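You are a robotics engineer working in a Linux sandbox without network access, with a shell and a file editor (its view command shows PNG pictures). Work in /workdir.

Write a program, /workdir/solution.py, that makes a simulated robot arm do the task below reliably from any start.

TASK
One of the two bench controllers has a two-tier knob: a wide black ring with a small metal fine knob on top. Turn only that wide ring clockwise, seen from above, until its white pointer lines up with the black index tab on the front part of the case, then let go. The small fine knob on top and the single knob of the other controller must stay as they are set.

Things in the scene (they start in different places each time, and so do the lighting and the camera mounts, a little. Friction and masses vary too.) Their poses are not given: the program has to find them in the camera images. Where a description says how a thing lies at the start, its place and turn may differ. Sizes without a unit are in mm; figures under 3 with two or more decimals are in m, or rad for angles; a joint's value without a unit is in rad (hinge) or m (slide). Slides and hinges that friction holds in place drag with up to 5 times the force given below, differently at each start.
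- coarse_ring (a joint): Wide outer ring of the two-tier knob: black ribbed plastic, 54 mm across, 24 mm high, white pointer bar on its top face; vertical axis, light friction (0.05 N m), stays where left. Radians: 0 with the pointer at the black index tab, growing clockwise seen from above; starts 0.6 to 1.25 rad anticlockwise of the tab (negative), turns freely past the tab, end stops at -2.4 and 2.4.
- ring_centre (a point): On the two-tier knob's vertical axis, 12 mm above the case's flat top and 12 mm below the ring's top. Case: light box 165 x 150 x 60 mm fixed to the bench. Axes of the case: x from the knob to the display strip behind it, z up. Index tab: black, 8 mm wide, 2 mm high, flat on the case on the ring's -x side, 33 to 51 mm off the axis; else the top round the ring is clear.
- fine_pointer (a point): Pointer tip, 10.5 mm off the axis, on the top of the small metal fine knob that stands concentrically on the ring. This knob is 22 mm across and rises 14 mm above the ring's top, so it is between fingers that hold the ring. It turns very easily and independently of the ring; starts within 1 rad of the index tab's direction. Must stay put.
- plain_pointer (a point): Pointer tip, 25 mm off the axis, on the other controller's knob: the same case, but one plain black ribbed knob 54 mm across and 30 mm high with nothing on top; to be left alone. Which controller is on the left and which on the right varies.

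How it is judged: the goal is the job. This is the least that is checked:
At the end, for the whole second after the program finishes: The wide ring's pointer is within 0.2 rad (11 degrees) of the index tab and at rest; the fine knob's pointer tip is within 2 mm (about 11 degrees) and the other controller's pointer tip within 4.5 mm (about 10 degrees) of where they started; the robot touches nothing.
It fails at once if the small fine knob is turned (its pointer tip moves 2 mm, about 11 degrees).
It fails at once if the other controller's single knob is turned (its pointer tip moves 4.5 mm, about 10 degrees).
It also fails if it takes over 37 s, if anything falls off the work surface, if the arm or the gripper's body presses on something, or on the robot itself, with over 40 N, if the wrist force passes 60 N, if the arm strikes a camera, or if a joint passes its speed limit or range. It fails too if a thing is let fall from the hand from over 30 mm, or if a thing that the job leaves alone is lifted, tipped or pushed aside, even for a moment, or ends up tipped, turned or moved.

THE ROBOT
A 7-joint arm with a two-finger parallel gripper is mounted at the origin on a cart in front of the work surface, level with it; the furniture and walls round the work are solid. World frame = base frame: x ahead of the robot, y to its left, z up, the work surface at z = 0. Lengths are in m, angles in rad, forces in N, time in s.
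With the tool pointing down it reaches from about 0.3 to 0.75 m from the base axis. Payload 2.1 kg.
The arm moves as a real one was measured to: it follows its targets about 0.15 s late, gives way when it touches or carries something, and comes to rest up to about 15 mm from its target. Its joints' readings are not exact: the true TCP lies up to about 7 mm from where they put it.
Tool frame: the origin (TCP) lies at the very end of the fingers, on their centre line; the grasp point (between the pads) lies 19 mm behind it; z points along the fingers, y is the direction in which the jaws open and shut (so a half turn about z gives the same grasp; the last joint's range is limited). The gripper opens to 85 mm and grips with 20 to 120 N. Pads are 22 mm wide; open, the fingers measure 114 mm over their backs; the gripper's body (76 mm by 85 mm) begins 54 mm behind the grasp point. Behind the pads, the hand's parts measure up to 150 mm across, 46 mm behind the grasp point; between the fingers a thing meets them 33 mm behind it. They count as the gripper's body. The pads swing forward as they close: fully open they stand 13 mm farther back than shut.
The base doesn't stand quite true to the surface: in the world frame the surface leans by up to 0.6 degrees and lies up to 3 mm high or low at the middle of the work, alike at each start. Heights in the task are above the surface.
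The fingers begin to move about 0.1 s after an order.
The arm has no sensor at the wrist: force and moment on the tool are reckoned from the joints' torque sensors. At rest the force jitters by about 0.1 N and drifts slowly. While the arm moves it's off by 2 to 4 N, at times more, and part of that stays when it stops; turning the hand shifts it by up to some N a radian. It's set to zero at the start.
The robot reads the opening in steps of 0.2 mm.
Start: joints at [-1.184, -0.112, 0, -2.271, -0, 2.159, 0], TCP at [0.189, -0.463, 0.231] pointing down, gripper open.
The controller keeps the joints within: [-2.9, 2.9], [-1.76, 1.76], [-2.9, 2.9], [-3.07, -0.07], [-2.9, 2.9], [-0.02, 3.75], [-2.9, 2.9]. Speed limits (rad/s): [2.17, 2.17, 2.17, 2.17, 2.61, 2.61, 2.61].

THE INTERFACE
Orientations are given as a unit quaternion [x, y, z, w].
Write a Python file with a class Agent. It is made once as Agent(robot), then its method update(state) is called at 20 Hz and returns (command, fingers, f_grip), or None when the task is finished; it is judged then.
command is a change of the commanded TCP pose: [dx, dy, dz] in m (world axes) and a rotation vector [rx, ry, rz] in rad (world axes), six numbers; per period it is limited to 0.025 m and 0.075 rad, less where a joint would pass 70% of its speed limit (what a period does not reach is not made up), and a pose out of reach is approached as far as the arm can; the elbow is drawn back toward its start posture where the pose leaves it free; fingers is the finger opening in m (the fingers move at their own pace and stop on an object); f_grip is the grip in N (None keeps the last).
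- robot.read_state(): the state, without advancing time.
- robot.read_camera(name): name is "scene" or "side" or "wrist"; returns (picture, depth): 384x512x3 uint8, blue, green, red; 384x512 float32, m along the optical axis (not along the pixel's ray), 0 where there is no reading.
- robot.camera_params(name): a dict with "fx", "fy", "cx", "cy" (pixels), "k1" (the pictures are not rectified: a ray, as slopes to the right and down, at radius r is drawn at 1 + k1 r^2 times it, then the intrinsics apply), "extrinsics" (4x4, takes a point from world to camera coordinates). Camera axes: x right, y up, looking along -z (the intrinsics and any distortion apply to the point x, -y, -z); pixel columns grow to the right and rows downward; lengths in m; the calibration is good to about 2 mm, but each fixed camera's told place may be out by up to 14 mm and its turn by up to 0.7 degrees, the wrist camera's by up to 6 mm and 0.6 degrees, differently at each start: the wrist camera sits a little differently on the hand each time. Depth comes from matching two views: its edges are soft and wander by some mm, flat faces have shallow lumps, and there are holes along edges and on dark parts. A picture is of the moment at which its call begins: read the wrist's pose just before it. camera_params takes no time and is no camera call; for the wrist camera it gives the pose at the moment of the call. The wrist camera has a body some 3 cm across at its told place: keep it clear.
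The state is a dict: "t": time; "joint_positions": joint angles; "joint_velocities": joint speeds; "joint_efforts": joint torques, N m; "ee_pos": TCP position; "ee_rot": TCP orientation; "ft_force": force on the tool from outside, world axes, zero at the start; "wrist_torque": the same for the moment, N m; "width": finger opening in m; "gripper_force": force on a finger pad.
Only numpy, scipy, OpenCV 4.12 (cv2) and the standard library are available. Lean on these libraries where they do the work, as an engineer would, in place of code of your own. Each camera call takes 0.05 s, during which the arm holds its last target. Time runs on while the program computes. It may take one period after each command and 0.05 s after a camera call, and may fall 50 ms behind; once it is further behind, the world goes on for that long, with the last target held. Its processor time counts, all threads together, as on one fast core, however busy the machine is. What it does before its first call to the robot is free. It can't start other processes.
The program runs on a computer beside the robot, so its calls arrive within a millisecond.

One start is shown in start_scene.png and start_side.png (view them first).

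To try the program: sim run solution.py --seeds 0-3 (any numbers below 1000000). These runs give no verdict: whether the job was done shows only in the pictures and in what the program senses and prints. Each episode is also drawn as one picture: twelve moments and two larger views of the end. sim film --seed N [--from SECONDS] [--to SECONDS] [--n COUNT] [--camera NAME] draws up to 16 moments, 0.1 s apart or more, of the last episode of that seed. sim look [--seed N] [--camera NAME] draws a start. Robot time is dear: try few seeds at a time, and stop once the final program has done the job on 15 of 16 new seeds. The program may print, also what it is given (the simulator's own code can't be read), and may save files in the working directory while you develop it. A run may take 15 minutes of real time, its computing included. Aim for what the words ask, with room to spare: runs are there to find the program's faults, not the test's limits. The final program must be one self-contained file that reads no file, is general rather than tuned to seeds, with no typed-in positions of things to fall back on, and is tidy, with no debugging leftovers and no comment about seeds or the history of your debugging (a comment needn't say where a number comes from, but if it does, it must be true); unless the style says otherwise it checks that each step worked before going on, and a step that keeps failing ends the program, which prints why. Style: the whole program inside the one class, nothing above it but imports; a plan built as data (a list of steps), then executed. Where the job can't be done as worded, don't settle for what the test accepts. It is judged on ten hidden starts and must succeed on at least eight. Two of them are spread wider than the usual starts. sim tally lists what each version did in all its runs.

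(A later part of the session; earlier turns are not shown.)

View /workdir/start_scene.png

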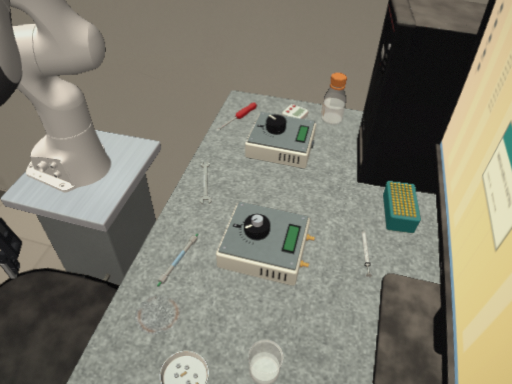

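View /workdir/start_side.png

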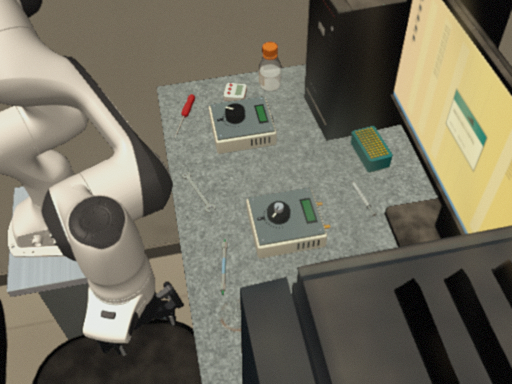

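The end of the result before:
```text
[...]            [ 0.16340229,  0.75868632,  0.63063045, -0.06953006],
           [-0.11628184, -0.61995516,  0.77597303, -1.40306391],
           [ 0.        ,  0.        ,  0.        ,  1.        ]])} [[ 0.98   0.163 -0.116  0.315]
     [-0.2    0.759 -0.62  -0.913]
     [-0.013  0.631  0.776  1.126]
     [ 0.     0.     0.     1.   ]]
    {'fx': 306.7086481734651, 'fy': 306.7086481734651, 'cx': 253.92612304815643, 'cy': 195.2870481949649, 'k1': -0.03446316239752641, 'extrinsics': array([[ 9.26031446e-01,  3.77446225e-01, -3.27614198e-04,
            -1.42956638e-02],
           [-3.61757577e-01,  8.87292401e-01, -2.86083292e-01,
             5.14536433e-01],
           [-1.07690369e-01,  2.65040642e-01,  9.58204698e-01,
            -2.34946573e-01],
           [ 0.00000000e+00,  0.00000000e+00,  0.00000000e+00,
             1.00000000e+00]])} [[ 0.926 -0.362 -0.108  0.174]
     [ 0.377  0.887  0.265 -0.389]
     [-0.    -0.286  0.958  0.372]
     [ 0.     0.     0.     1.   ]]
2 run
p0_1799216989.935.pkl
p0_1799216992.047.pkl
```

```bash
cd /workdir; cat > lib.py <<'E'
import numpy as np, cv2, pickle, glob
from scipy.spatial.transform import Rotation as R
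def cloud(p,depth):
    K=np.array([[p['fx'],0,p['cx']],[0,p['fy'],p['cy']],[0,0,1]])
    v,u=np.mgrid[:384,:512]
    n=cv2.undistortPoints(np.stack([u,v],-1).reshape(-1,1,2).astype(np.float32),K,np.array([p['k1'],0,0,0])).reshape(384,512,2)
    c=np.stack([n[...,0]*depth,-n[...,1]*depth,-depth],-1)
    T=np.linalg.inv(p['extrinsics'])
    return c@T[:3,:3].T+T[:3,3]
def hcol(P,depth,lo=-.01,hi=.12):
    h=cv2.applyColorMap((np.clip((P[...,2]-lo)/(hi-lo),0,1)*255).astype(np.uint8),cv2.COLORMAP_TURBO);h[depth==0]=0
    return h
E
python3 -c "
from lib import *
rows=[]
for f in sorted(glob.glob('data/p0*')):
    d=pickle.load(open(f,'rb'))
    rows.append(np.hstack([hcol(cloud(d[c][0],d[c][2]),d[c][2]) for c in ('scene','side','wrist')]))
    T=np.eye(4);T[:3,:3]=R.from_quat(d['st']['ee_rot']).as_matrix();T[:3,3]=d['st']['ee_pos']
    print((np.linalg.inv(T)@np.linalg.inv(d['wrist'][0]['extrinsics'])).round(4), T.round(3))
    top=np.zeros((800,600,3),np.uint8)
    for c in ('scene','side'):
        P=cloud(d[c][0],d[c][2])[d[c][2]>0]
        P=P[np.argsort(P[:,2])]
        i=((0.8-P[:,1])*500).astype(int);j=((P[:,0]+.1)*500).astype(int);ok=(i>=0)&(i<800)&(j>=0)&(j<600)
        top[i[ok],j[ok]]=hcol(P[None,ok],np.ones((1,ok.sum())),-.02,.6)[0]
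cv2.imwrite('m.png',np.vstack(rows));cv2.imwrite('t.png',top)"
```

View /workdir/m.png

View /workdir/t.png

```text
[[-2.000e-04 -9.578e-01 -2.876e-01 -7.360e-02]
 [-1.000e+00  3.000e-04 -3.000e-04 -1.450e-02]
 [ 3.000e-04  2.876e-01 -9.578e-01 -1.416e-01]
 [ 0.000e+00  0.000e+00  0.000e+00  1.000e+00]] [[ 0.377 -0.926 -0.001  0.188]
 [-0.926 -0.377  0.001 -0.462]
 [-0.002  0.    -1.     0.231]
 [ 0.     0.     0.     1.   ]]
[[-2.000e-04 -9.578e-01 -2.876e-01 -7.360e-02]
 [-1.000e+00  3.000e-04 -3.000e-04 -1.450e-02]
 [ 3.000e-04  2.876e-01 -9.578e-01 -1.416e-01]
 [ 0.000e+00  0.000e+00  0.000e+00  1.000e+00]] [[ 0.377 -0.926 -0.001  0.188]
 [-0.926 -0.377  0.001 -0.462]
 [-0.002  0.    -1.     0.231]
 [ 0.     0.     0.     1.   ]]
```

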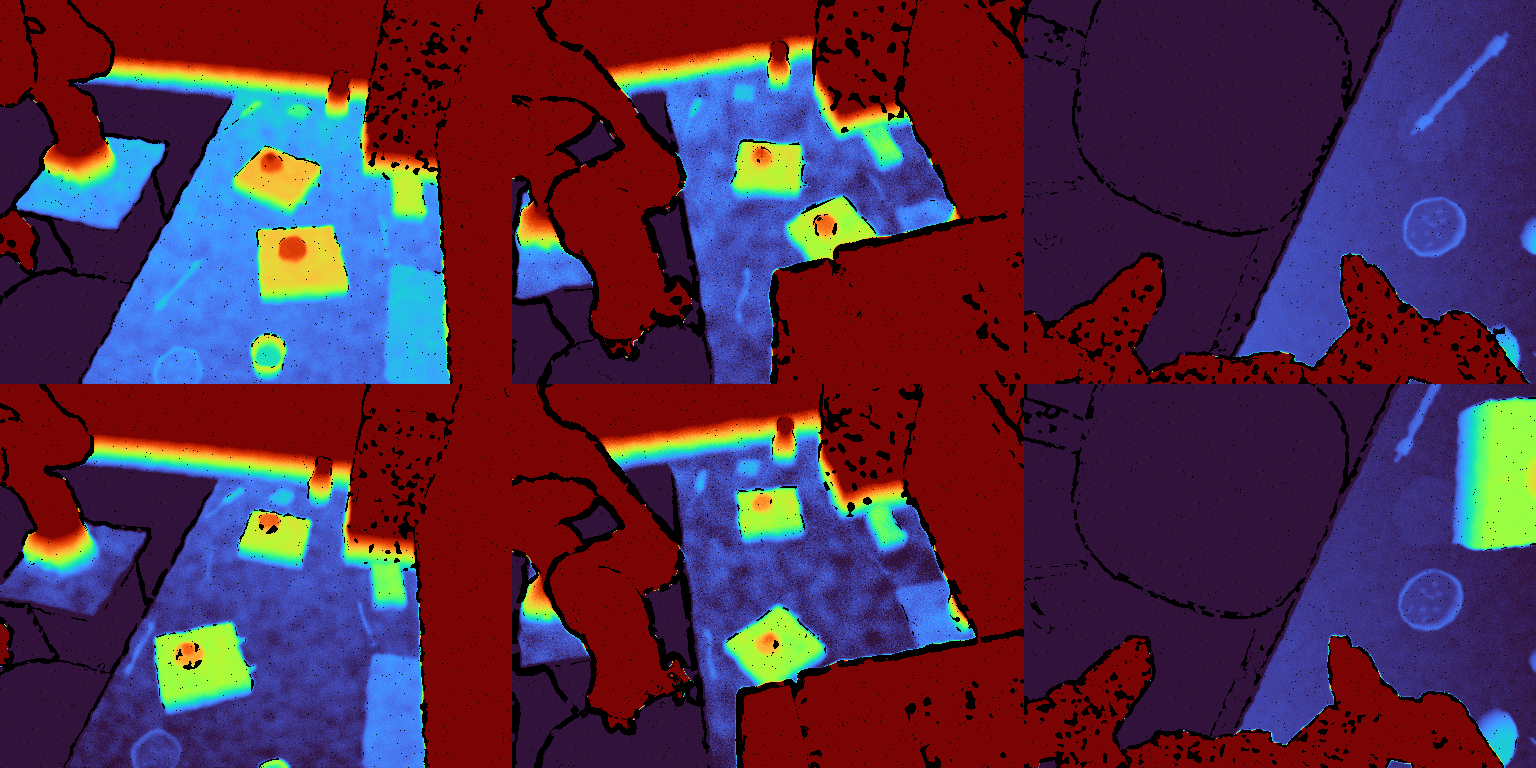

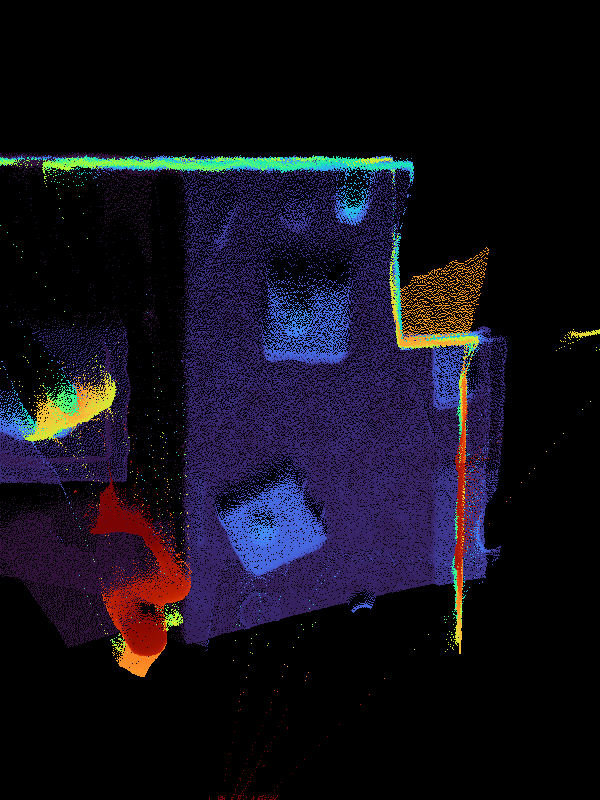

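```bash
cd /workdir; cat > probe1.py <<'E'
import numpy as np, cv2, pickle, time
from scipy import ndimage
from scipy.spatial.transform import Rotation, Slerp
class Agent:
    def __init__(s, robot):
        s.robot=robot; s.g=None; s.d={'shots':[],'log':[]}; s.name=f'data/p1_{time.time():.0f}.pkl'
    def cloud(s,p,depth):
        K=np.array([[p['fx'],0,p['cx']],[0,p['fy'],p['cy']],[0,0,1]])
        v,u=np.mgrid[:384,:512]
        n=cv2.undistortPoints(np.stack([u,v],-1).reshape(-1,1,2).astype(np.float32),K,np.array([p['k1'],0,0,0])).reshape(384,512,2)
        c=np.stack([n[...,0]*depth,-n[...,1]*depth,-depth],-1)
        T=np.linalg.inv(p['extrinsics'])
        return c@T[:3,:3].T+T[:3,3]
    def survey(s,p,img,depth):
        P=s.cloud(p,depth); ok=(depth>0)&(P[...,0]>.25)&(np.hypot(P[...,0],P[...,1])<.85)
        Q=P[ok&(abs(P[...,2])<.035)][::7]; A=np.c_[Q[:,:2],np.ones(len(Q))]; c=np.array([0,0,np.median(Q[:,2])])
        for tol in (.015,.008,.005):
            k=abs(Q[:,2]-A@c)<tol; c=np.linalg.lstsq(A[k],Q[k,2],rcond=None)[0]
        h=P[...,2]-P[...,:2]@c[:2]-c[2]
        lab,n=ndimage.label(cv2.morphologyEx((ok&(h>.075)&(h<.11)).astype(np.uint8),cv2.MORPH_CLOSE,np.ones((3,3))))
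        out=[]; xy=P[ok][:,:2]; hh=h[ok]; g=img[ok].mean(1)
        for i in range(1,n+1):
            m=(lab==i)&ok
            if m.sum()<30 or m.sum()>2500: continue
            c0=np.median(P[m][:,:2],0); r=np.linalg.norm(xy-c0,axis=1)
            f=np.mean(abs(hh[(r>.035)&(r<.055)]-.06)<.01)
            k=(r<.03)&(hh>.075)
            print(c0,m.sum(),f,np.mean(g[k]>90))
            if f>.6: out.append((np.mean(g[k]>90),c0))
        return [c for _,c in sorted(out,key=lambda a:-a[0])]
    def shot(s,c,tag):
        st=s.robot.read_state(); p=s.robot.camera_params(c); i,d=s.robot.read_camera(c)
        s.d['shots'].append((tag,st,p,i,d)); return p,i,d
    def move(s,pos,yaw,v=.3,w=1.0):
        R1=Rotation.from_euler('xz',[np.pi,yaw]); p0=s.cp.copy(); dp=pos+s.bias-p0; dr=(s.rb*R1*s.cr.inv()).as_rotvec()
        n=int(max(np.linalg.norm(dp)/v,np.linalg.norm(dr)/w,.3)*1.5*20)
        u=np.linspace(0,1,n+1); u=np.diff(u*u*(3-2*u))
        for k in u: yield np.r_[dp*k,dr*k]
        for i in range(10): yield np.zeros(6)
        for i in range(25):
            e=pos-s.st['ee_pos']; er=(R1*Rotation.from_quat(s.st['ee_rot']).inv()).as_rotvec()
            if i%8==0: print(round(s.st['t'],2),(e*1e3).round(1),er.round(3))
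            yield np.r_[e,er]*.15
        s.bias=s.cp-pos; s.rb=s.cr*R1.inv()
        for i in range(3): yield np.zeros(6)
    def run(s):
        s.cp=s.st['ee_pos'].copy(); s.cr=Rotation.from_quat(s.st['ee_rot']); s.bias=np.zeros(3); s.rb=Rotation.identity()
        ks=s.survey(*s.shot('scene','scene')); print(ks)
        yield np.zeros(6)
        yield from s.move(np.r_[ks[1],.17],0); s.shot('wrist','plain')
        yield from s.move(np.r_[ks[0],.17],0); s.shot('wrist','hi')
        yield from s.move(np.r_[ks[0],.125],0); s.shot('wrist','lo')
        yield from s.move(np.r_[ks[0],.125],1.); s.shot('wrist','lo+1')
        yield from s.move(np.r_[ks[0],.125],-1.); s.shot('wrist','lo-1')
        s.w=.054
        for i in range(15): yield np.zeros(6)
        s.shot('wrist','54')
        s.w=0
        for i in range(20): yield np.zeros(6)
        s.shot('wrist','shut')
    w=.085
    def update(s, st):
        s.st=st
        if s.g is None: s.g=s.run()
        c=next(s.g,None)
        if c is None:
            pickle.dump(s.d,open(s.name,'wb')); return None
        s.cp+=c[:3]; s.cr=Rotation.from_rotvec(c[3:])*s.cr
        s.d['log'].append((st,s.cp.copy(),s.cr.as_quat()))
        return c,s.w,20
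E
python3 -c "
from lib import *
import probe1
a=probe1.Agent(None)
for f in sorted(glob.glob('data/p0*')):
    d=pickle.load(open(f,'rb'))
    print(a.survey(*d['scene']));print(a.survey(*d['side']))
    P=cloud(d['side'][0],d['side'][2]); print([P[v,u].round(2) for v,u in [(290,270),(380,280),(260,400),(240,500),(350,400)]])
"
```

```text
[0.41637752 0.48170943] 1003 0.05150214592274678 1.0
[0.62271324 0.40141317] 467 0.11337209302325581 0.6919431279620853
[0.7464542  0.12685693] 650 0.01768292682926829 0.050647158131682614
[0.47276013 0.04464264] 303 0.9529616724738676 0.29347826086956524
[0.82799826 0.12874786] 46 0.02892030848329049 0.03290826820238585
[ 0.56654408 -0.19668681] 577 0.9724857685009488 0.07102803738317758
[array([0.47276013, 0.04464264]), array([ 0.56654408, -0.19668681])]
[0.66256491 0.4831885 ] 263 0.01593625498007968 1.0
[0.40783929 0.4792925 ] 1163 0.0540340488527017 1.0
[0.5830528  0.37630908] 246 0.0387409200968523 0.6513513513513514
[0.71667106 0.1320305 ] 761 0.03837953091684435 0.07107843137254902
[0.46458996 0.04773385] 285 0.9561551433389545 0.3254901960784314
[ 0.55649638 -0.19126222] 341 0.9209431345353676 0.0926517571884984
[array([0.46458996, 0.04773385]), array([ 0.55649638, -0.19126222])]
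[array([ 0.32, -0.82,  0.93]), array([ 0.32, -0.85,  0.92]), array([ 0.37, -0.82,  0.93]), array([ 0.41, -0.82,  0.93]), array([ 0.35, -0.85,  0.93])]
[0.49078454 0.477562  ] 1536 0.05084745762711865 1.0
[0.75273511 0.12642789] 707 0.029140648230746358 0.05206698063840921
[0.49786375 0.15998465] 249 0.9483870967741935 0.08520179372197309
[ 0.43299648 -0.26451475] 465 0.9817123857024106 0.3595505617977528
[array([ 0.43299648, -0.26451475]), array([0.49786375, 0.15998465])]
[0.67660526 0.46682688] 238 0.022113022113022112 1.0
[0.46831529 0.46695401] 1583 0.056199821587867974 1.0
[0.7338468  0.12339584] 793 0.032432432432432434 0.04783191774698257
[0.49256401 0.14717432] 261 0.9404990403071017 0.06637168141592921
[ 0.4229209  -0.27096321] 351 0.9948186528497409 0.3473053892215569
[array([ 0.4229209 , -0.27096321]), array([0.49256401, 0.14717432])]
[array([ 0.44, -0.34,  0.05]), array([ 0.33, -0.84,  0.93]), array([ 0.76, -0.29, -0.01]), array([ 0.81, -0.47,  0.32]), array([ 0.38, -0.84,  0.94])]
```

```bash
cd /workdir; sim run probe1.py --seeds 0-1; python3 -c "
from lib import *
for n,f in enumerate(sorted(glob.glob('data/p1*'))):
    d=pickle.load(open(f,'rb'))
    S=d['shots'][1:]
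    I=[s[3] for s in S]+[hcol(cloud(s[2],s[4]),s[4],.04,.11) for s in (S[0],S[2])]
    cv2.imwrite(f'm{n}.png',np.vstack([np.hstack(I[3*i:3*i+3]) for i in range(3)]))
"
```

View /workdir/m0.png

View /workdir/m1.png

```text
seed 0: ran (21.45 s)
  peaks (forces smoothed over 0.04 s; joint_speed as a share of its limit): {'wrist_N': 1.48, 'joint_speed': 0.39}
  printed:
    [0.41637752 0.48170943] 1003 0.05150214592274678 1.0
    [0.62271324 0.40141317] 467 0.11337209302325581 0.6919431279620853
    [0.7464542  0.12685693] 650 0.01768292682926829 0.050647158131682614
    [0.47276013 0.04464264] 303 0.9529616724738676 0.29347826086956524
    [0.82799826 0.12874786] 46 0.02892030848329049 0.03290826820238585
    [ 0.56654408 -0.19668681] 577 0.9724857685009488 0.07102803738317758
    [array([0.47276013, 0.04464264]), array([ 0.56654408, -0.19668681])]
    2.9 [ 0.3 -1.4  0.6] [-0.004  0.016  0.018]
    3.3 [ 0.   0.  -0.6] [0.003 0.011 0.006]
    3.7 [0.2 1.1 0.2] [ 0.006 -0.002 -0.004]
    4.1 [0.  1.9 0.6] [ 0.009 -0.005 -0.004]
    6.1 [0.2 2.1 1.9] [-0.005 -0.042 -0.026]
    6.5 [-1.3 -0.9  2.6] [-0.006 -0.019 -0.011]
    6.9 [ 0.9 -0.7 -1.2] [-0.004  0.006  0.006]
    7.3 [ 1.1 -0.9 -1.3] [-0.006  0.006  0.006]
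    8.5 [ 3.1 -1.3 -0.1] [-0.009  0.006  0.003]
    8.9 [ 1.  -0.3 -1.6] [-0.003  0.01   0.001]
    9.3 [-0.4  0.  -1.7] [ 0.     0.011 -0.001]
    9.7 [-1.9 -0.2  0.9] [-0.001  0.007 -0.   ]
    11.95 [-2.2 -0.4  0.7] [0.003 0.008 0.026]
    12.35 [-1.6  0.3  0.9] [0.003 0.005 0.009]
    12.75 [-0.5  0.6  0.7] [ 0.004 -0.001 -0.005]
    13.15 [-0.5  0.8  0.7] [ 0.004 -0.001 -0.005]
    16.85 [0.2 1.3 0.9] [ 0.004 -0.004 -0.028]
    17.25 [-0.   0.9  0.7] [ 0.004 -0.003 -0.012]
    17.65 [-0.1  0.7  0.6] [ 0.004 -0.003  0.001]
    18.05 [-0.1  0.4  0.6] [ 0.003 -0.003  0.002]
seed 1: ran (23.45 s)
  peaks (forces smoothed over 0.04 s; joint_speed as a share of its limit): {'wrist_N': 1.47, 'joint_speed': 0.39}
  printed:
    [0.49078454 0.477562  ] 1536 0.05084745762711865 1.0
    [0.75273511 0.12642789] 707 0.029140648230746358 0.05206698063840921
    [0.49786375 0.15998465] 249 0.9483870967741935 0.08520179372197309
    [ 0.43299648 -0.26451475] 465 0.9817123857024106 0.3595505617977528
    [array([ 0.43299648, -0.26451475]), array([0.49786375, 0.15998465])]
    4.05 [4.1 0.6 0. ] [-0.011 -0.003 -0.002]
    4.45 [ 1.8  0.1 -1.1] [-0.006  0.002 -0.004]
    4.85 [-1.  -0.3  0.7] [-0.001  0.002 -0.   ]
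    5.25 [-1.3 -0.2  0.7] [0.001 0.002 0.   ]
    8.1 [ 0.3 -2.8 -0.4] [ 0.016 -0.009  0.019]
    8.5 [ 1.8  1.  -0.8] [ 0.014 -0.007  0.005]
    8.9 [-0.3  0.1  0.2] [ 0.     0.    -0.004]
    9.3 [-0.5  0.2  0.3] [-0.001  0.001 -0.002]
    10.5 [-1.   0.8  3.2] [-0.007 -0.014  0.001]
    10.9 [-2.3  1.4  2.4] [-0.005 -0.008  0.001]
    11.3 [-1.   0.2 -0.3] [-0.003 -0.001  0.001]
    11.7 [ 0.3 -0.8 -0.3] [-0.002  0.003  0.001]
    13.9 [-0.  -1.2 -0.2] [-0.005  0.005  0.003]
    14.3 [-0.1 -1.3 -0.2] [-0.005  0.005  0.003]
    14.7 [-0.1 -1.3 -0.2] [-0.005  0.005  0.002]
    15.1 [ 0.2 -0.9 -0.2] [-0.003  0.004 -0.   ]
    18.85 [ 1.1  0.6 -0.2] [ 0.     0.002 -0.026]
    19.25 [ 1.1  0.6 -0.2] [ 0.     0.002 -0.009]
    19.65 [ 0.7  0.1 -0.3] [0.001 0.001 0.004]
    20.05 [-0.  -0.2 -0.6] [0.002 0.002 0.002]
seed 0 drawn, picture: /workdir/pics/film_4_0.png
seed 1 drawn, picture: /workdir/pics/film_4_1.png
2 run
```

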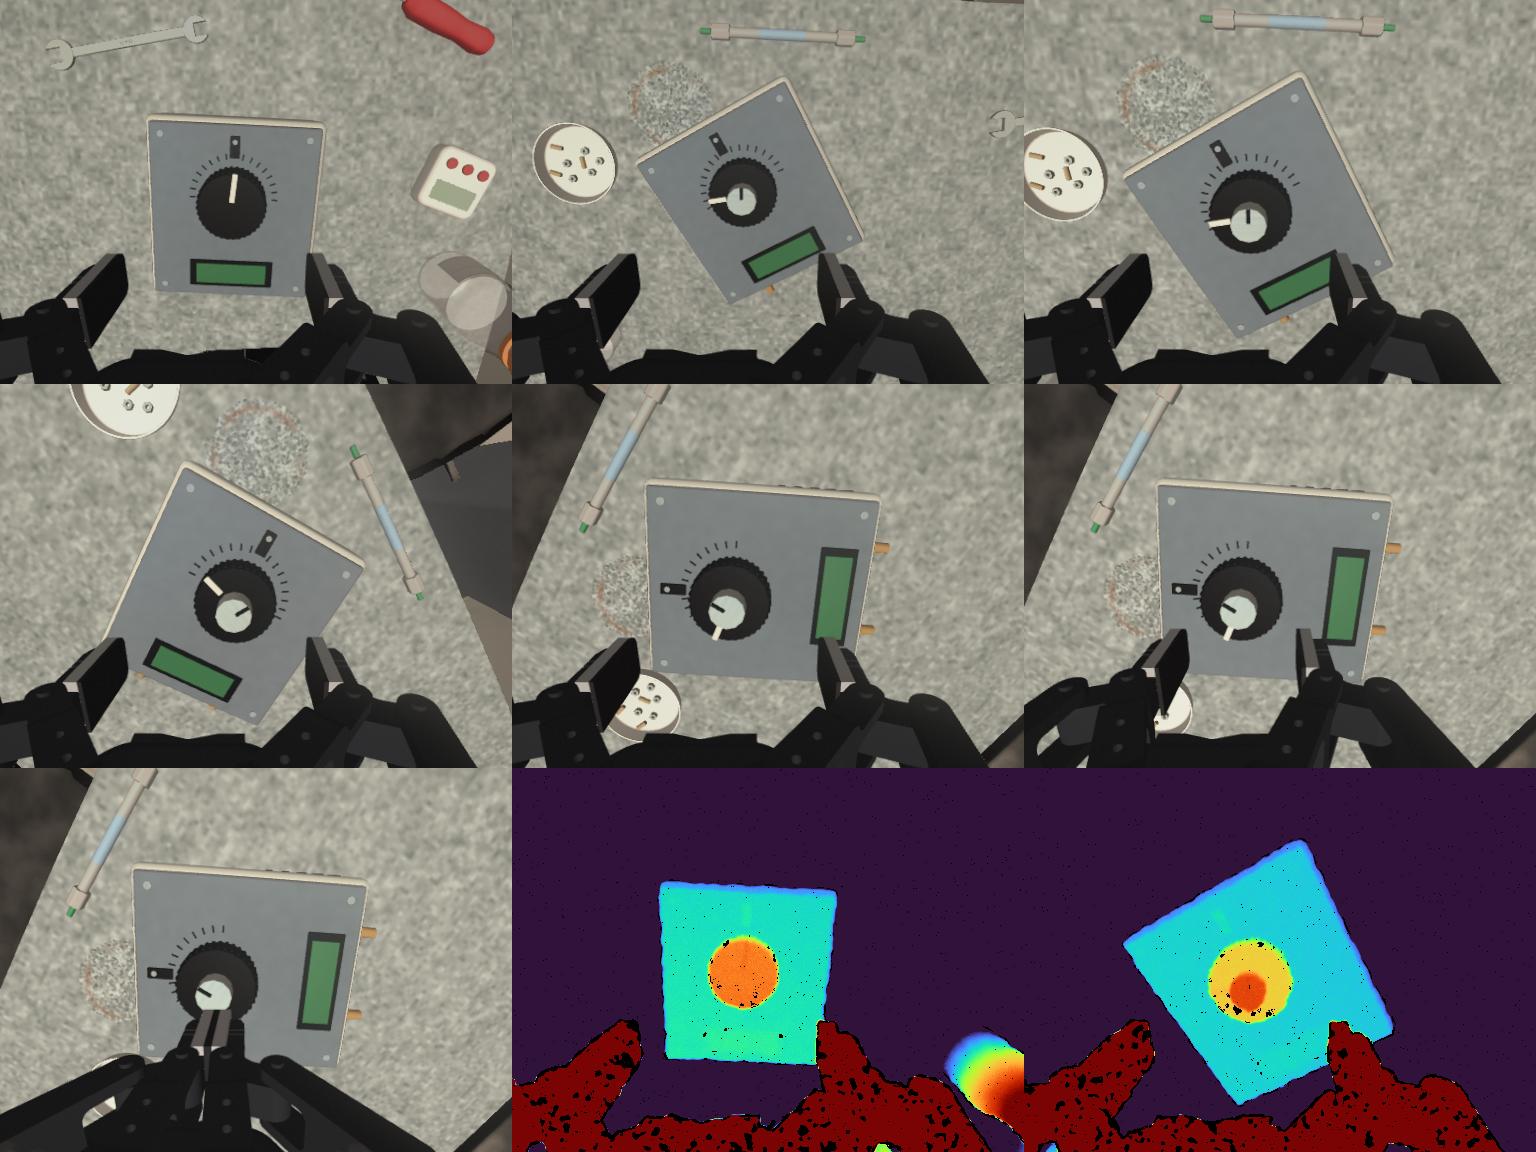

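```text
The path /workdir/m1.png does not exist. Please provide a valid path.
```

```bash
cd /workdir; cat > a1.py <<'E'
from lib import *
def tool(st,p,d):
    P=cloud(p,d)[d>0]; return (P-st['ee_pos'])@R.from_quat(st['ee_rot']).as_matrix()
L=[]
for f in sorted(glob.glob('data/p0*')):
    d=pickle.load(open(f,'rb')); L.append(tool(d['st'],d['wrist'][0],d['wrist'][2]))
d=pickle.load(open(glob.glob('data/p1*')[0],'rb'))
for k in (3,6,7):
    s=d['shots'][k]; L.append(tool(s[1],s[2],s[4])); print(s[1]['width'])
rows=[]
for Q in L:
    Q=Q[(Q[:,2]<.015)&(Q[:,2]>-.06)&(abs(Q[:,0])<.04)&(abs(Q[:,1])<.075)]
    im=np.full((300,1200,3),255,np.uint8)
    for x in range(-70,71,10): cv2.line(im,(300+x*4,0),(300+x*4,299),(200,200,200) if x else (0,0,255))
    for o in (750,1050):
      for x in range(-30,31,10): cv2.line(im,(o+x*4,0),(o+x*4,299),(200,200,200) if x else (0,0,255))
    for z in range(-60,11,10): cv2.line(im,(0,240+z*4),(1199,240+z*4),(200,200,200) if z else (0,0,255))
    v=np.clip((240+Q[:,2]*4000).astype(int),0,299)
    im[v,np.clip((300+Q[:,1]*4000).astype(int),0,1199)]=0
    im[v,np.clip((np.where(Q[:,1]<0,750,1050)+Q[:,0]*4000).astype(int),0,1199)]=0
    rows.append(im)
cv2.imwrite('m.png',np.vstack(rows))
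# fine knob position per shot
for s in d['shots'][2:]:
    P=cloud(s[2],s[4]); ok=s[4]>0
    r=np.linalg.norm(P[...,:2]-[.433,-.2645],axis=-1)
    m=ok&(r<.07)&(r>.04)&(abs(P[...,2]-.06)<.012)
    c=np.linalg.lstsq(np.c_[P[m][:,:2]-[.433,-.2645],np.ones(m.sum())],P[m][:,2],rcond=None)[0]
    f=ok&(r<.04)&(abs(P[...,2]-c[2]-.038)<.005); g=ok&(r<.05)&(abs(P[...,2]-c[2]-.024)<.004)
    print(s[0],c.round(4),P[f].mean(0).round(4),np.median(P[f][:,2])-c[2],np.median(P[g][:,2])-c[2],s[1]['ee_pos'].round(4))
E
python3 a1.py
```

View /workdir/m.png

```text
0.08506999999999999
0.05405
0.0
hi [ 0.0101 -0.0131  0.06  ] [ 0.4276 -0.2686  0.0976] 0.037901494554489545 0.02399874351735011 [ 0.4335 -0.2647  0.1697]
lo [ 0.0112 -0.0095  0.0602] [ 0.4275 -0.2672  0.0979] 0.03795715816227109 0.023991481235896756 [ 0.4328 -0.2637  0.1253]
lo+1 [ 0.0143 -0.0028  0.0601] [ 0.4303 -0.2639  0.0978] 0.03809564860377887 0.024160772516914814 [ 0.4326 -0.264   0.1252]
lo-1 [ 0.0052 -0.013   0.0604] [ 0.4241 -0.2663  0.0979] 0.03780263646115916 0.023846991630818416 [ 0.4331 -0.2642  0.1256]
54 [ 0.0065 -0.0146  0.0605] [ 0.4245 -0.2663  0.0979] 0.03772108642358409 0.02373735423166589 [ 0.4334 -0.2638  0.1256]
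shut [ 0.0061 -0.0163  0.0605] [ 0.4238 -0.266   0.098 ] 0.03771016678866933 0.023680545914367315 [ 0.4336 -0.2634  0.1257]
```

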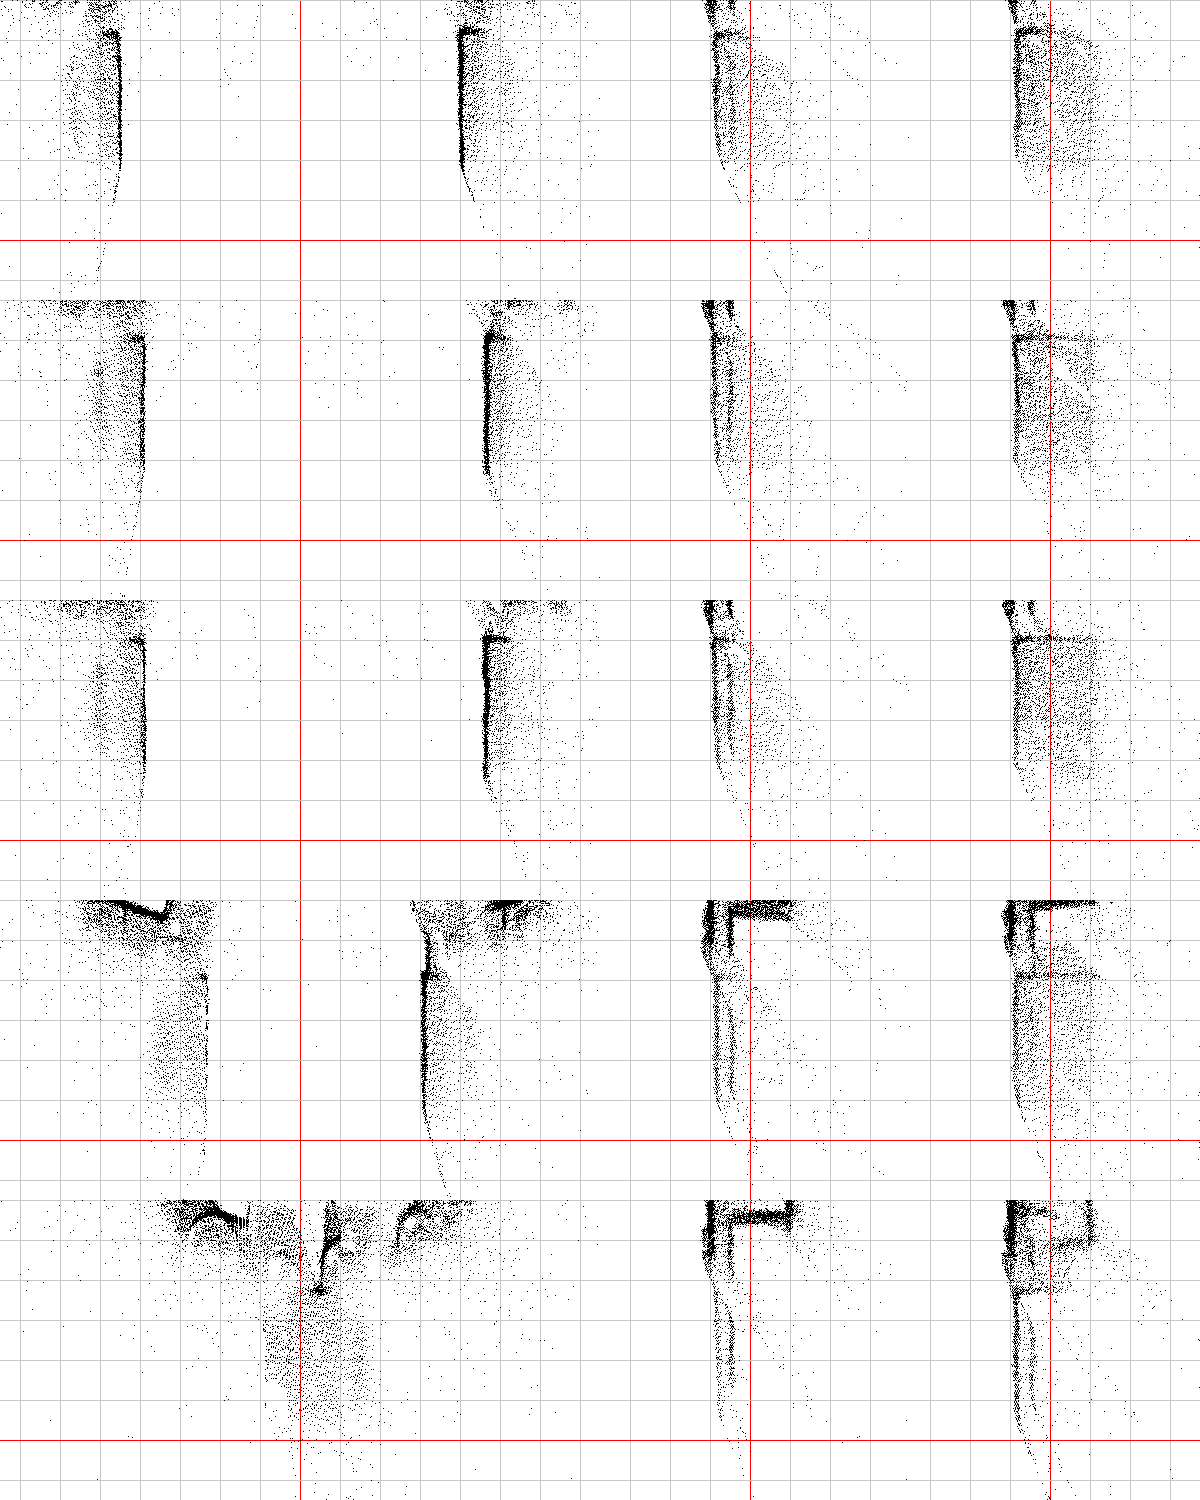

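```bash
cd /workdir; cat > solution.py <<'E'
from types import SimpleNamespace

import cv2
import numpy as np
from scipy import ndimage
from scipy.spatial.transform import Rotation


class Agent:
    """Turns the wide ring of the two-tier knob until its pointer is at the index tab.

    The scene camera finds both knobs roughly. The wrist camera tells them apart and
    measures the ring's axis, its pointer and the tab. The hand grips the ring from
    above, with the fine knob standing free between the fingers, and turns about the axis.

    Lengths are in m. Directions are in rad about world z, anticlockwise from world x.
    """

    class StepFailed(Exception):
        """A step's check did not pass; the message says why."""

    PERIOD = 0.05
    LAST_RETRY_TIME = 26.0
    MAX_TRIES = 3

    # The controllers. Knob and tab heights are above the case's top.
    CASE_HEIGHT = 0.060
    RING_DIAMETER = 0.054
    RING_TOP = 0.024
    FINE_DIAMETER = 0.022
    FINE_TOP = 0.038
    # Radial bars: height, radii between which they are sampled, width, +1 light or -1 dark.
    RING_POINTER = (RING_TOP, 0.015, 0.025, 0.004, 1)
    FINE_POINTER = (FINE_TOP, 0.004, 0.009, 0.002, -1)
    INDEX_TAB = (0.002, 0.036, 0.050, 0.008, -1)

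    # The hand. Pad faces are in the tool frame, with the jaws open.
    OPEN_WIDTH = 0.085
    PAD_NEAR_SIDE_X = -0.010
    PAD_BACK_END_Z = -0.051
    GRIP_FORCE = 40.0
    CONTACT_FORCE = 15.0
    JAM_FORCE = 35.0
    LAST_JOINT_RANGE = 2.6

    # TCP heights above the case's top.
    HOVER_HEIGHT = 0.085
    GRIP_HEIGHT = 0.005

    TURN_TOLERANCE = 0.025
    FINAL_TOLERANCE = 0.08

    def __init__(self, robot):
        self.robot = robot
        self.state = robot.read_state()
        self.rays = {name: self.pixel_rays(robot.camera_params(name))
                     for name in ("scene", "side", "wrist")}
        self.fingers = self.OPEN_WIDTH
        self.goal_pos = np.array(self.state["ee_pos"])
        self.goal_yaw = self.tool_rotation().as_euler("xyz")[2]
        self.mount_error = np.zeros(3)
        self.candidates = []
        self.knob = None
        self.fine_start = None

        # Each step: its name, its action, and the step to resume from if it fails.
        plan = [
            ("calibrate", self.calibrate_wrist_camera, "calibrate"),
            ("survey", self.survey_bench, "survey"),
            ("identify", self.identify_two_tier_knob, "identify"),
            ("line up", self.line_up, "line up"),
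            ("lower", self.lower_round_ring, "line up"),
            ("grip", self.grip_ring, "line up"),
            ("turn", self.turn_ring, "line up"),
            ("let go", self.let_go, "let go"),
            ("rise", self.rise, "rise"),
            ("verify", self.verify, "line up"),
        ]
        self.commands = self.execute(plan)

    def update(self, state):
        self.state = state
        command = next(self.commands, None)
        if command is None:
            return None
        return command, self.fingers, self.GRIP_FORCE

    def execute(self, plan):
        """Runs the steps, each a generator of commands, backing off after a failure."""
        names = [name for name, _, _ in plan]
        failures = dict.fromkeys(names, 0)
        index = 0
        while index < len(plan):
            name, action, resume_from = plan[index]
            try:
                yield from action()
                index += 1
            except self.StepFailed as reason:
                print(f"Step '{name}' failed: {reason}.")
                failures[name] += 1
                yield from self.back_off()
                if failures[name] >= self.MAX_TRIES:
                    print(f"Giving up: step '{name}' keeps failing.")
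                    return
                if self.state["t"] > self.LAST_RETRY_TIME:
                    print("Giving up: no time is left for another try.")
                    return
                index = names.index(resume_from)

    def require(self, condition, reason):
        if not condition:
            raise self.StepFailed(reason)

    # ------------------------------------------------------------------ steps

    def calibrate_wrist_camera(self):
        """Finds how far the camera sits from its told place by where it sees the pads."""
        yield from self.wait(self.PERIOD)
        self.mount_error = np.zeros(3)
        views = [self.take_view("wrist") for _ in range(2)]
        points = np.vstack([view.points[view.valid] for view in views])
        points = self.tool_rotation().inv().apply(points - self.state["ee_pos"])
        x, y, z = points[np.all(np.abs(points - [0, 0, -0.04]) < [0.025, 0.06, 0.03], axis=1)].T

        along_pad = np.abs(z + 0.033) < 0.010
        from_inner_face = y - np.sign(y) * self.state["width"] / 2
        dy = self.densest(from_inner_face[along_pad])
        into_pad = (from_inner_face - dy) * np.sign(y)
        on_pad = (into_pad > -0.001) & (into_pad < 0.006)
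        dx = self.densest(x[along_pad & on_pad] - self.PAD_NEAR_SIDE_X)
        dz = self.densest(z[on_pad & (x - dx > -0.007)] - self.PAD_BACK_END_Z)
        self.mount_error = np.array([dx, dy, dz])

    def survey_bench(self):
        """Lists the rough places of the knobs, the likeliest two-tier one first."""
        yield from self.wait(self.PERIOD)
        found = self.find_knobs(self.take_view("scene"))
        if len(found) < 2:
            found += [(light, xy) for light, xy in self.find_knobs(self.take_view("side"))
                      if all(np.linalg.norm(xy - known) > 0.08 for _, known in found)]
        self.require(found, "no knob on a case is in view")
        self.candidates = [xy for _, xy in sorted(found, key=lambda knob: -knob[0])]

    def identify_two_tier_knob(self):
        """Looks at each candidate from close by until one has a fine knob on top."""
        for xy in self.candidates:
            yield from self.move([*xy, self.CASE_HEIGHT + self.HOVER_HEIGHT], 0.0)
            try:
                self.knob = self.measure_knob(xy)
            except self.StepFailed as reason:
                print(f"Passing over the knob at {xy.round(2)}: {reason}.")
                continue
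            self.fine_start = self.knob.fine
            return
        raise self.StepFailed("no two-tier knob was found")

    def line_up(self):
        """Hovers over the axis, turned so that pointer and tab stay in view all through."""
        self.remeasure()
        half_turn = self.knob.remaining / 2
        azimuth = np.arctan2(self.knob.centre[1], self.knob.centre[0])
        room = self.LAST_JOINT_RANGE - abs(half_turn)
        mid_yaw = azimuth + np.clip(self.wrap(self.knob.tab + np.pi - azimuth), -room, room)
        yield from self.move(self.on_axis(self.HOVER_HEIGHT), mid_yaw + half_turn)
        yield from self.settle(0.003)
        self.remeasure()
        self.require(self.off_axis() < 0.008, "the hand is not over the ring")

    def lower_round_ring(self):
        yield from self.move(self.on_axis(self.GRIP_HEIGHT + 0.005), self.goal_yaw,
                             speed=0.10, max_force=self.CONTACT_FORCE)
        self.remeasure()
        yield from self.move(self.on_axis(self.GRIP_HEIGHT), self.goal_yaw,
                             max_force=self.CONTACT_FORCE)
        yield from self.settle(0.001)
        error = np.linalg.norm(self.goal_pos - self.state["ee_pos"])
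        self.require(error < 0.004, f"the hand rests {error * 1e3:.0f} mm from the grip pose")

    def grip_ring(self):
        yield from self.move_fingers(self.RING_DIAMETER - 0.012)
        width = self.state["width"]
        self.require(abs(width - self.RING_DIAMETER) < 0.005 and self.state["gripper_force"] > 5,
                     f"the fingers stopped at {width * 1e3:.0f} mm without holding the ring")

    def turn_ring(self):
        """Turns by the angle seen between pointer and tab, looks again, and trims."""
        self.remeasure()
        for _ in range(4):
            yaw = self.goal_yaw - self.knob.remaining
            last_joint = self.state["joint_positions"][6] + self.knob.remaining
            self.require(abs(last_joint) < self.LAST_JOINT_RANGE + 0.2,
                         "the wrist cannot turn that far")
            yield from self.move(self.goal_pos, yaw, turn_speed=0.7, max_force=self.JAM_FORCE)
            self.remeasure()
            if abs(self.knob.remaining) < self.TURN_TOLERANCE:
                return
        self.require_aligned()

    def let_go(self):
        yield from self.move_fingers(self.OPEN_WIDTH)
        self.require(self.state["width"] > self.OPEN_WIDTH - 0.005, "the fingers did not open")

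    def rise(self):
        yield from self.move_up()
        self.require(self.state["ee_pos"][2] > self.knob.centre[2] + self.FINE_TOP + 0.02,
                     "the hand is not clear of the knob")

    def verify(self):
        yield from self.wait(0.1)
        self.remeasure()
        self.require_aligned()
        print(f"Done: the pointer is {abs(self.knob.remaining):.3f} rad from the tab.")
        if self.fine_start is not None and self.knob.fine is not None:
            change = abs(self.wrap(self.knob.fine - self.fine_start))
            print(f"The fine knob reads {change:.3f} rad from its first reading.")

    def require_aligned(self):
        self.require(abs(self.knob.remaining) < self.FINAL_TOLERANCE,
                     f"the pointer is {self.knob.remaining:.2f} rad short of the tab")

    def back_off(self):
        """Opens the hand and lifts it clear, if it has been at the knob."""
        if self.knob is not None:
            yield from self.move_fingers(self.OPEN_WIDTH)
            yield from self.move_up()

    # ----------------------------------------------------------------- motion

    def move(self, pos, yaw, speed=0.35, turn_speed=1.2, max_force=np.inf):
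        """Eases the goal pose along a straight line, tool down, and lets the arm catch up."""
        shift, turn = pos - self.goal_pos, yaw - self.goal_yaw
        duration = 1.5 * max(np.linalg.norm(shift) / speed, abs(turn) / turn_speed, 0.2)
        u = np.linspace(0, 1, int(np.ceil(duration / self.PERIOD)) + 1)
        shares = np.r_[np.diff(u * u * (3 - 2 * u)), np.zeros(8)]
        start_force = np.array(self.state["ft_force"])
        for share in shares:
            force = np.linalg.norm(self.state["ft_force"] - start_force)
            self.require(force < max_force, f"the hand met a force of {force:.0f} N")
            self.goal_pos = self.goal_pos + share * shift
            self.goal_yaw += share * turn
            yield share * np.r_[shift, 0, 0, turn]

    def move_up(self):
        height = self.knob.centre[2] + self.HOVER_HEIGHT
        yield from self.move([*self.goal_pos[:2], height], self.goal_yaw, speed=0.15)

    def settle(self, tolerance, timeout=1.5):
        """Integrates away the arm's resting error from the goal pose."""
        goal = Rotation.from_euler("xz", [np.pi, self.goal_yaw])
        for _ in range(round(timeout / self.PERIOD)):
            offset = self.goal_pos - self.state["ee_pos"]
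            twist = (goal * self.tool_rotation().inv()).as_rotvec()
            if np.linalg.norm(offset) < tolerance and np.linalg.norm(twist[:2]) < 0.01:
                break
            yield 0.12 * np.r_[offset, twist[:2], 0]
        yield from self.wait(0.2)

    def move_fingers(self, width, timeout=2.0):
        """Orders an opening and waits until the fingers stand still."""
        self.fingers = width
        yield from self.wait(0.3)
        for _ in range(round(timeout / 0.2)):
            before = self.state["width"]
            yield from self.wait(0.2)
            if abs(self.state["width"] - before) < 0.0005:
                return

    def wait(self, seconds):
        for _ in range(round(seconds / self.PERIOD)):
            yield np.zeros(6)

    def tool_rotation(self):
        return Rotation.from_quat(self.state["ee_rot"])

    def on_axis(self, height):
        return self.knob.centre + [0, 0, height]

    def off_axis(self):
        return np.linalg.norm((self.state["ee_pos"] - self.knob.centre)[:2])

    # ------------------------------------------------------------- perception

    def take_view(self, name):
        """A grey picture, a world point for each pixel, and the camera's model and pose."""
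        params = self.robot.camera_params(name)
        picture, depth = self.robot.read_camera(name)
        pose = np.linalg.inv(params["extrinsics"])
        rotation, origin = pose[:3, :3], pose[:3, 3]
        if name == "wrist":
            origin = origin - self.tool_rotation().apply(self.mount_error)
        return SimpleNamespace(
            grey=cv2.cvtColor(picture, cv2.COLOR_BGR2GRAY).astype(np.float32),
            points=(self.rays[name] * depth[..., None]) @ rotation.T + origin,
            valid=depth > 0, params=params, rotation=rotation, origin=origin)

    def find_knobs(self, view):
        """Knob-high blobs with case top all round them, as (lightness of the top, xy)."""
        xy, z = view.points[..., :2], view.points[..., 2]
        in_reach = view.valid & (xy[..., 0] > 0.2) & (np.linalg.norm(xy, axis=-1) < 0.85)
        bench = self.fit_plane(view.points[in_reach & (np.abs(z) < 0.04)][::7])
        height = z - xy @ bench[:2] - bench[2] - self.CASE_HEIGHT
        knob_high = in_reach & (height > 0.015) & (height < 0.05)
        labels, _ = ndimage.label(ndimage.binary_closing(knob_high, np.ones((3, 3))))
        near_top = in_reach & (np.abs(height) < 0.08)
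        xy, height, grey, labels, knob_high = (
            array[near_top] for array in (xy, height, view.grey, labels, knob_high))

        knobs = []
        sizes = np.bincount(labels[knob_high], minlength=1)
        for label in np.flatnonzero(sizes[1:] >= 40) + 1:
            blob = knob_high & (labels == label)
            centre = np.median(xy[blob], axis=0)
            radius = np.linalg.norm(xy - centre, axis=1)
            around = height[(radius > 0.035) & (radius < 0.055)]
            if len(around) > 50 and np.mean(np.abs(around) < 0.01) > 0.6:
                knobs.append((np.percentile(grey[blob], 85), centre))
        return knobs

    def remeasure(self):
        self.knob = self.measure_knob(self.knob.centre[:2])

    def measure_knob(self, near_xy):
        """Measures the two-tier knob near a given place in a new wrist picture.

        centre is where its axis meets the case's top; tab and fine are directions;
        remaining is the clockwise turn that brings the ring's pointer to the tab.
        """
        view = self.take_view("wrist")
        radius = np.linalg.norm(view.points[..., :2] - near_xy, axis=-1)
        near = view.valid & (radius < 0.07)
        points, radius = view.points[near], radius[near]
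        case = self.fit_plane(points[np.abs(points[:, 2] - self.CASE_HEIGHT) < 0.016][::3])
        height = points[:, 2] - points[:, :2] @ case[:2] - case[2]

        # The fine knob's top, drawn from above: a disc of known size at a known height.
        cell, half = 0.001, 70
        on_top = np.abs(height - self.FINE_TOP) < 0.003
        cells = np.round((points[on_top, :2] - near_xy) / cell).astype(int) + half
        grid = np.zeros((2 * half + 1, 2 * half + 1), np.uint8)
        grid[cells[:, 1], cells[:, 0]] = 1
        grid = cv2.morphologyEx(grid, cv2.MORPH_CLOSE, np.ones((3, 3), np.uint8))
        grid = cv2.morphologyEx(grid, cv2.MORPH_OPEN, np.ones((3, 3), np.uint8))
        outlines, _ = cv2.findContours(grid, cv2.RETR_EXTERNAL, cv2.CHAIN_APPROX_NONE)
        disc_area = np.pi * (self.FINE_DIAMETER / cell / 2) ** 2
        discs = [cv2.moments(cv2.convexHull(outline)) for outline in outlines]
        discs = [np.array([m["m10"], m["m01"]]) / m["m00"] - half for m in discs
                 if 0.5 < m["m00"] / disc_area < 1.5]
        self.require(discs, "no fine knob is seen on top")
        xy = near_xy + cell * min(discs, key=np.linalg.norm)
        centre = np.r_[xy, xy @ case[:2] + case[2]]

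        radius = np.linalg.norm(points[:, :2] - xy, axis=1)
        on_ring = height[(radius > 0.015) & (radius < 0.024)]
        self.require(len(on_ring) > 50 and abs(np.median(on_ring) - self.RING_TOP) < 0.003,
                     "no ring is seen round the fine knob")
        tab = self.find_bar(view, centre, self.INDEX_TAB)
        self.require(tab is not None, "the index tab is not seen")
        pointer = self.find_bar(view, centre, self.RING_POINTER)
        self.require(pointer is not None, "the ring's pointer is not seen")
        return SimpleNamespace(centre=centre, tab=tab, remaining=self.wrap(pointer - tab),
                               fine=self.find_bar(view, centre, self.FINE_POINTER))

    def find_bar(self, view, centre, bar):
        """Direction of the radial bar that stands out most from both its flanks, or None."""
        height, inner, outer, width, sign = bar
        step = np.radians(1)
        angles = np.arange(360) * step
        flank = width / 2 + np.array([0.001, 0.002])
        across = np.r_[-flank, np.linspace(-0.4, 0.4, 5) * width, flank]
        local = np.linspace(inner, outer, 8)[:, None] + 1j * across
        flat = np.exp(1j * angles)[:, None] * local.ravel()
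        points = centre + np.stack([flat.real, flat.imag, np.full(flat.shape, height)], axis=-1)
        grey = sign * np.log(self.sample(view, points) + 20).reshape(360, *local.shape)
        flanks = np.maximum(grey[..., :2].mean(axis=-1), grey[..., -2:].mean(axis=-1))
        contrast = (grey[..., 2:-2].mean(axis=-1) - flanks).mean(axis=1)

        best = np.argmax(contrast)
        if contrast[best] < 0.25:
            return None
        offsets = np.arange(-15, 16)
        weights = np.maximum(contrast.take(best + offsets, mode="wrap") - contrast[best] / 2, 0)
        return self.wrap(angles[best] + step * np.average(offsets, weights=weights))

    @staticmethod
    def sample(view, points):
        """Grey levels at a two-dimensional array of world points."""
        p = view.params
        local = (points - view.origin) @ view.rotation
        right, down = -local[..., 0] / local[..., 2], local[..., 1] / local[..., 2]
        scale = 1 + p["k1"] * (right ** 2 + down ** 2)
        columns = (p["fx"] * scale * right + p["cx"]).astype(np.float32)
        rows = (p["fy"] * scale * down + p["cy"]).astype(np.float32)
        return cv2.remap(view.grey, columns, rows, cv2.INTER_LINEAR,
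                         borderMode=cv2.BORDER_REPLICATE)

    @staticmethod
    def pixel_rays(p):
        """Each pixel's ray in camera axes, scaled to unit depth."""
        matrix = np.array([[p["fx"], 0, p["cx"]], [0, p["fy"], p["cy"]], [0, 0, 1]])
        right, down = cv2.initInverseRectificationMap(
            matrix, np.array([p["k1"], 0, 0, 0]), None, np.eye(3), (512, 384), cv2.CV_32FC1)
        return np.dstack([right, -down, -np.ones_like(right)])

    def fit_plane(self, points):
        """(a, b, c) of the nearly level plane z = a x + b y + c that most points lie on."""
        design = np.c_[points[:, :2], np.ones(len(points))]
        self.require(len(points) > 100, "too little flat surface is in view")
        plane = np.array([0, 0, np.median(points[:, 2])])
        for tolerance in (0.008, 0.005, 0.003):
            close = np.abs(points[:, 2] - design @ plane) < tolerance
            plane = np.linalg.lstsq(design[close], points[close, 2], rcond=None)[0]
        return plane

    def densest(self, errors, limit=0.008):
        """The value within +-limit round which the errors crowd most."""
        counts, edges = np.histogram(errors, bins=80, range=(-limit, limit))
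        self.require(counts.sum() > 50, "the finger pads are not seen")
        peak = np.argmax(ndimage.gaussian_filter1d(counts.astype(float), 2))
        return edges[peak:peak + 2].mean()

    @staticmethod
    def wrap(angle):
        return (angle + np.pi) % (2 * np.pi) - np.pi
E
cat > off.py <<'E'
from lib import *
import solution,time
class Rb:
    def __init__(s,st,cams): s.st=st;s.c=cams
    def read_state(s): return s.st
    def camera_params(s,n): return s.c[n][0]
    def read_camera(s,n): return s.c[n][1:]
if __name__=='__main__':
  for f in sorted(glob.glob('data/p0*')):
    d=pickle.load(open(f,'rb')); rb=Rb(d['st'],d); t=time.time(); a=solution.Agent(rb); print(time.time()-t)
    print(abs(a.take_view('scene').points-cloud(d['scene'][0],d['scene'][2])).max())
    list(a.calibrate_wrist_camera()); print(a.mount_error*1e3,time.time()-t)
    print(a.find_knobs(a.take_view('scene')),a.find_knobs(a.take_view('side')),time.time()-t)
  D=pickle.load(open(glob.glob('data/p1*')[0],'rb'))
  for s in D['shots'][1:]:
    rb.st=a.state=s[1]; d['wrist']=s[2:]; t=time.time()
    try: print(s[0],a.measure_knob(s[1]['ee_pos'][:2]),round(time.time()-t,3))
    except a.StepFailed as e: print(s[0],e)
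E
python3 off.py
```

```text
0.19243884086608887
0.0
[ 1.7 -2.3 -0.9] 0.5094876289367676
[(np.float32(154.0), array([0.47274213, 0.04485194])), (np.float32(56.0), array([ 0.56652397, -0.19664589]))] [(np.float32(155.0), array([0.46462221, 0.04857266])), (np.float32(61.0), array([ 0.55649481, -0.1904539 ]))] 0.6643021106719971
0.15771269798278809
0.0
[1.5 3.9 0.5] 0.2902488708496094
[(np.float32(77.5), array([0.49803174, 0.15989629])), (np.float32(177.1), array([ 0.43299648, -0.26451475]))] [(np.float32(27.0), array([0.49257226, 0.14774393])), (np.float32(171.85), array([ 0.4231508, -0.2707399]))] 0.4165613651275635
plain no fine knob is seen on top
hi namespace(centre=array([ 0.42693697, -0.26486972,  0.06064661]), tab=np.float64(-2.640276387106274), remaining=np.float64(1.2529717794838522), fine=np.float64(3.0885853001970043)) 0.042
lo namespace(centre=array([ 0.42697991, -0.26360677,  0.06083661]), tab=np.float64(-2.648333740245816), remaining=np.float64(1.2688105115568202), fine=np.float64(3.051033591751862)) 0.043
lo+1 namespace(centre=array([ 0.42698665, -0.26231676,  0.0608027 ]), tab=np.float64(-2.6387637289509307), remaining=np.float64(1.2370378054697486), fine=np.float64(3.0940892593354175)) 0.045
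lo-1 namespace(centre=array([ 0.42672949, -0.2641962 ,  0.06083489]), tab=np.float64(-2.647501321568015), remaining=np.float64(1.2372895942396624), fine=np.float64(3.097348938332834)) 0.043
54 no ring is seen round the fine knob
shut no ring is seen round the fine knob
```

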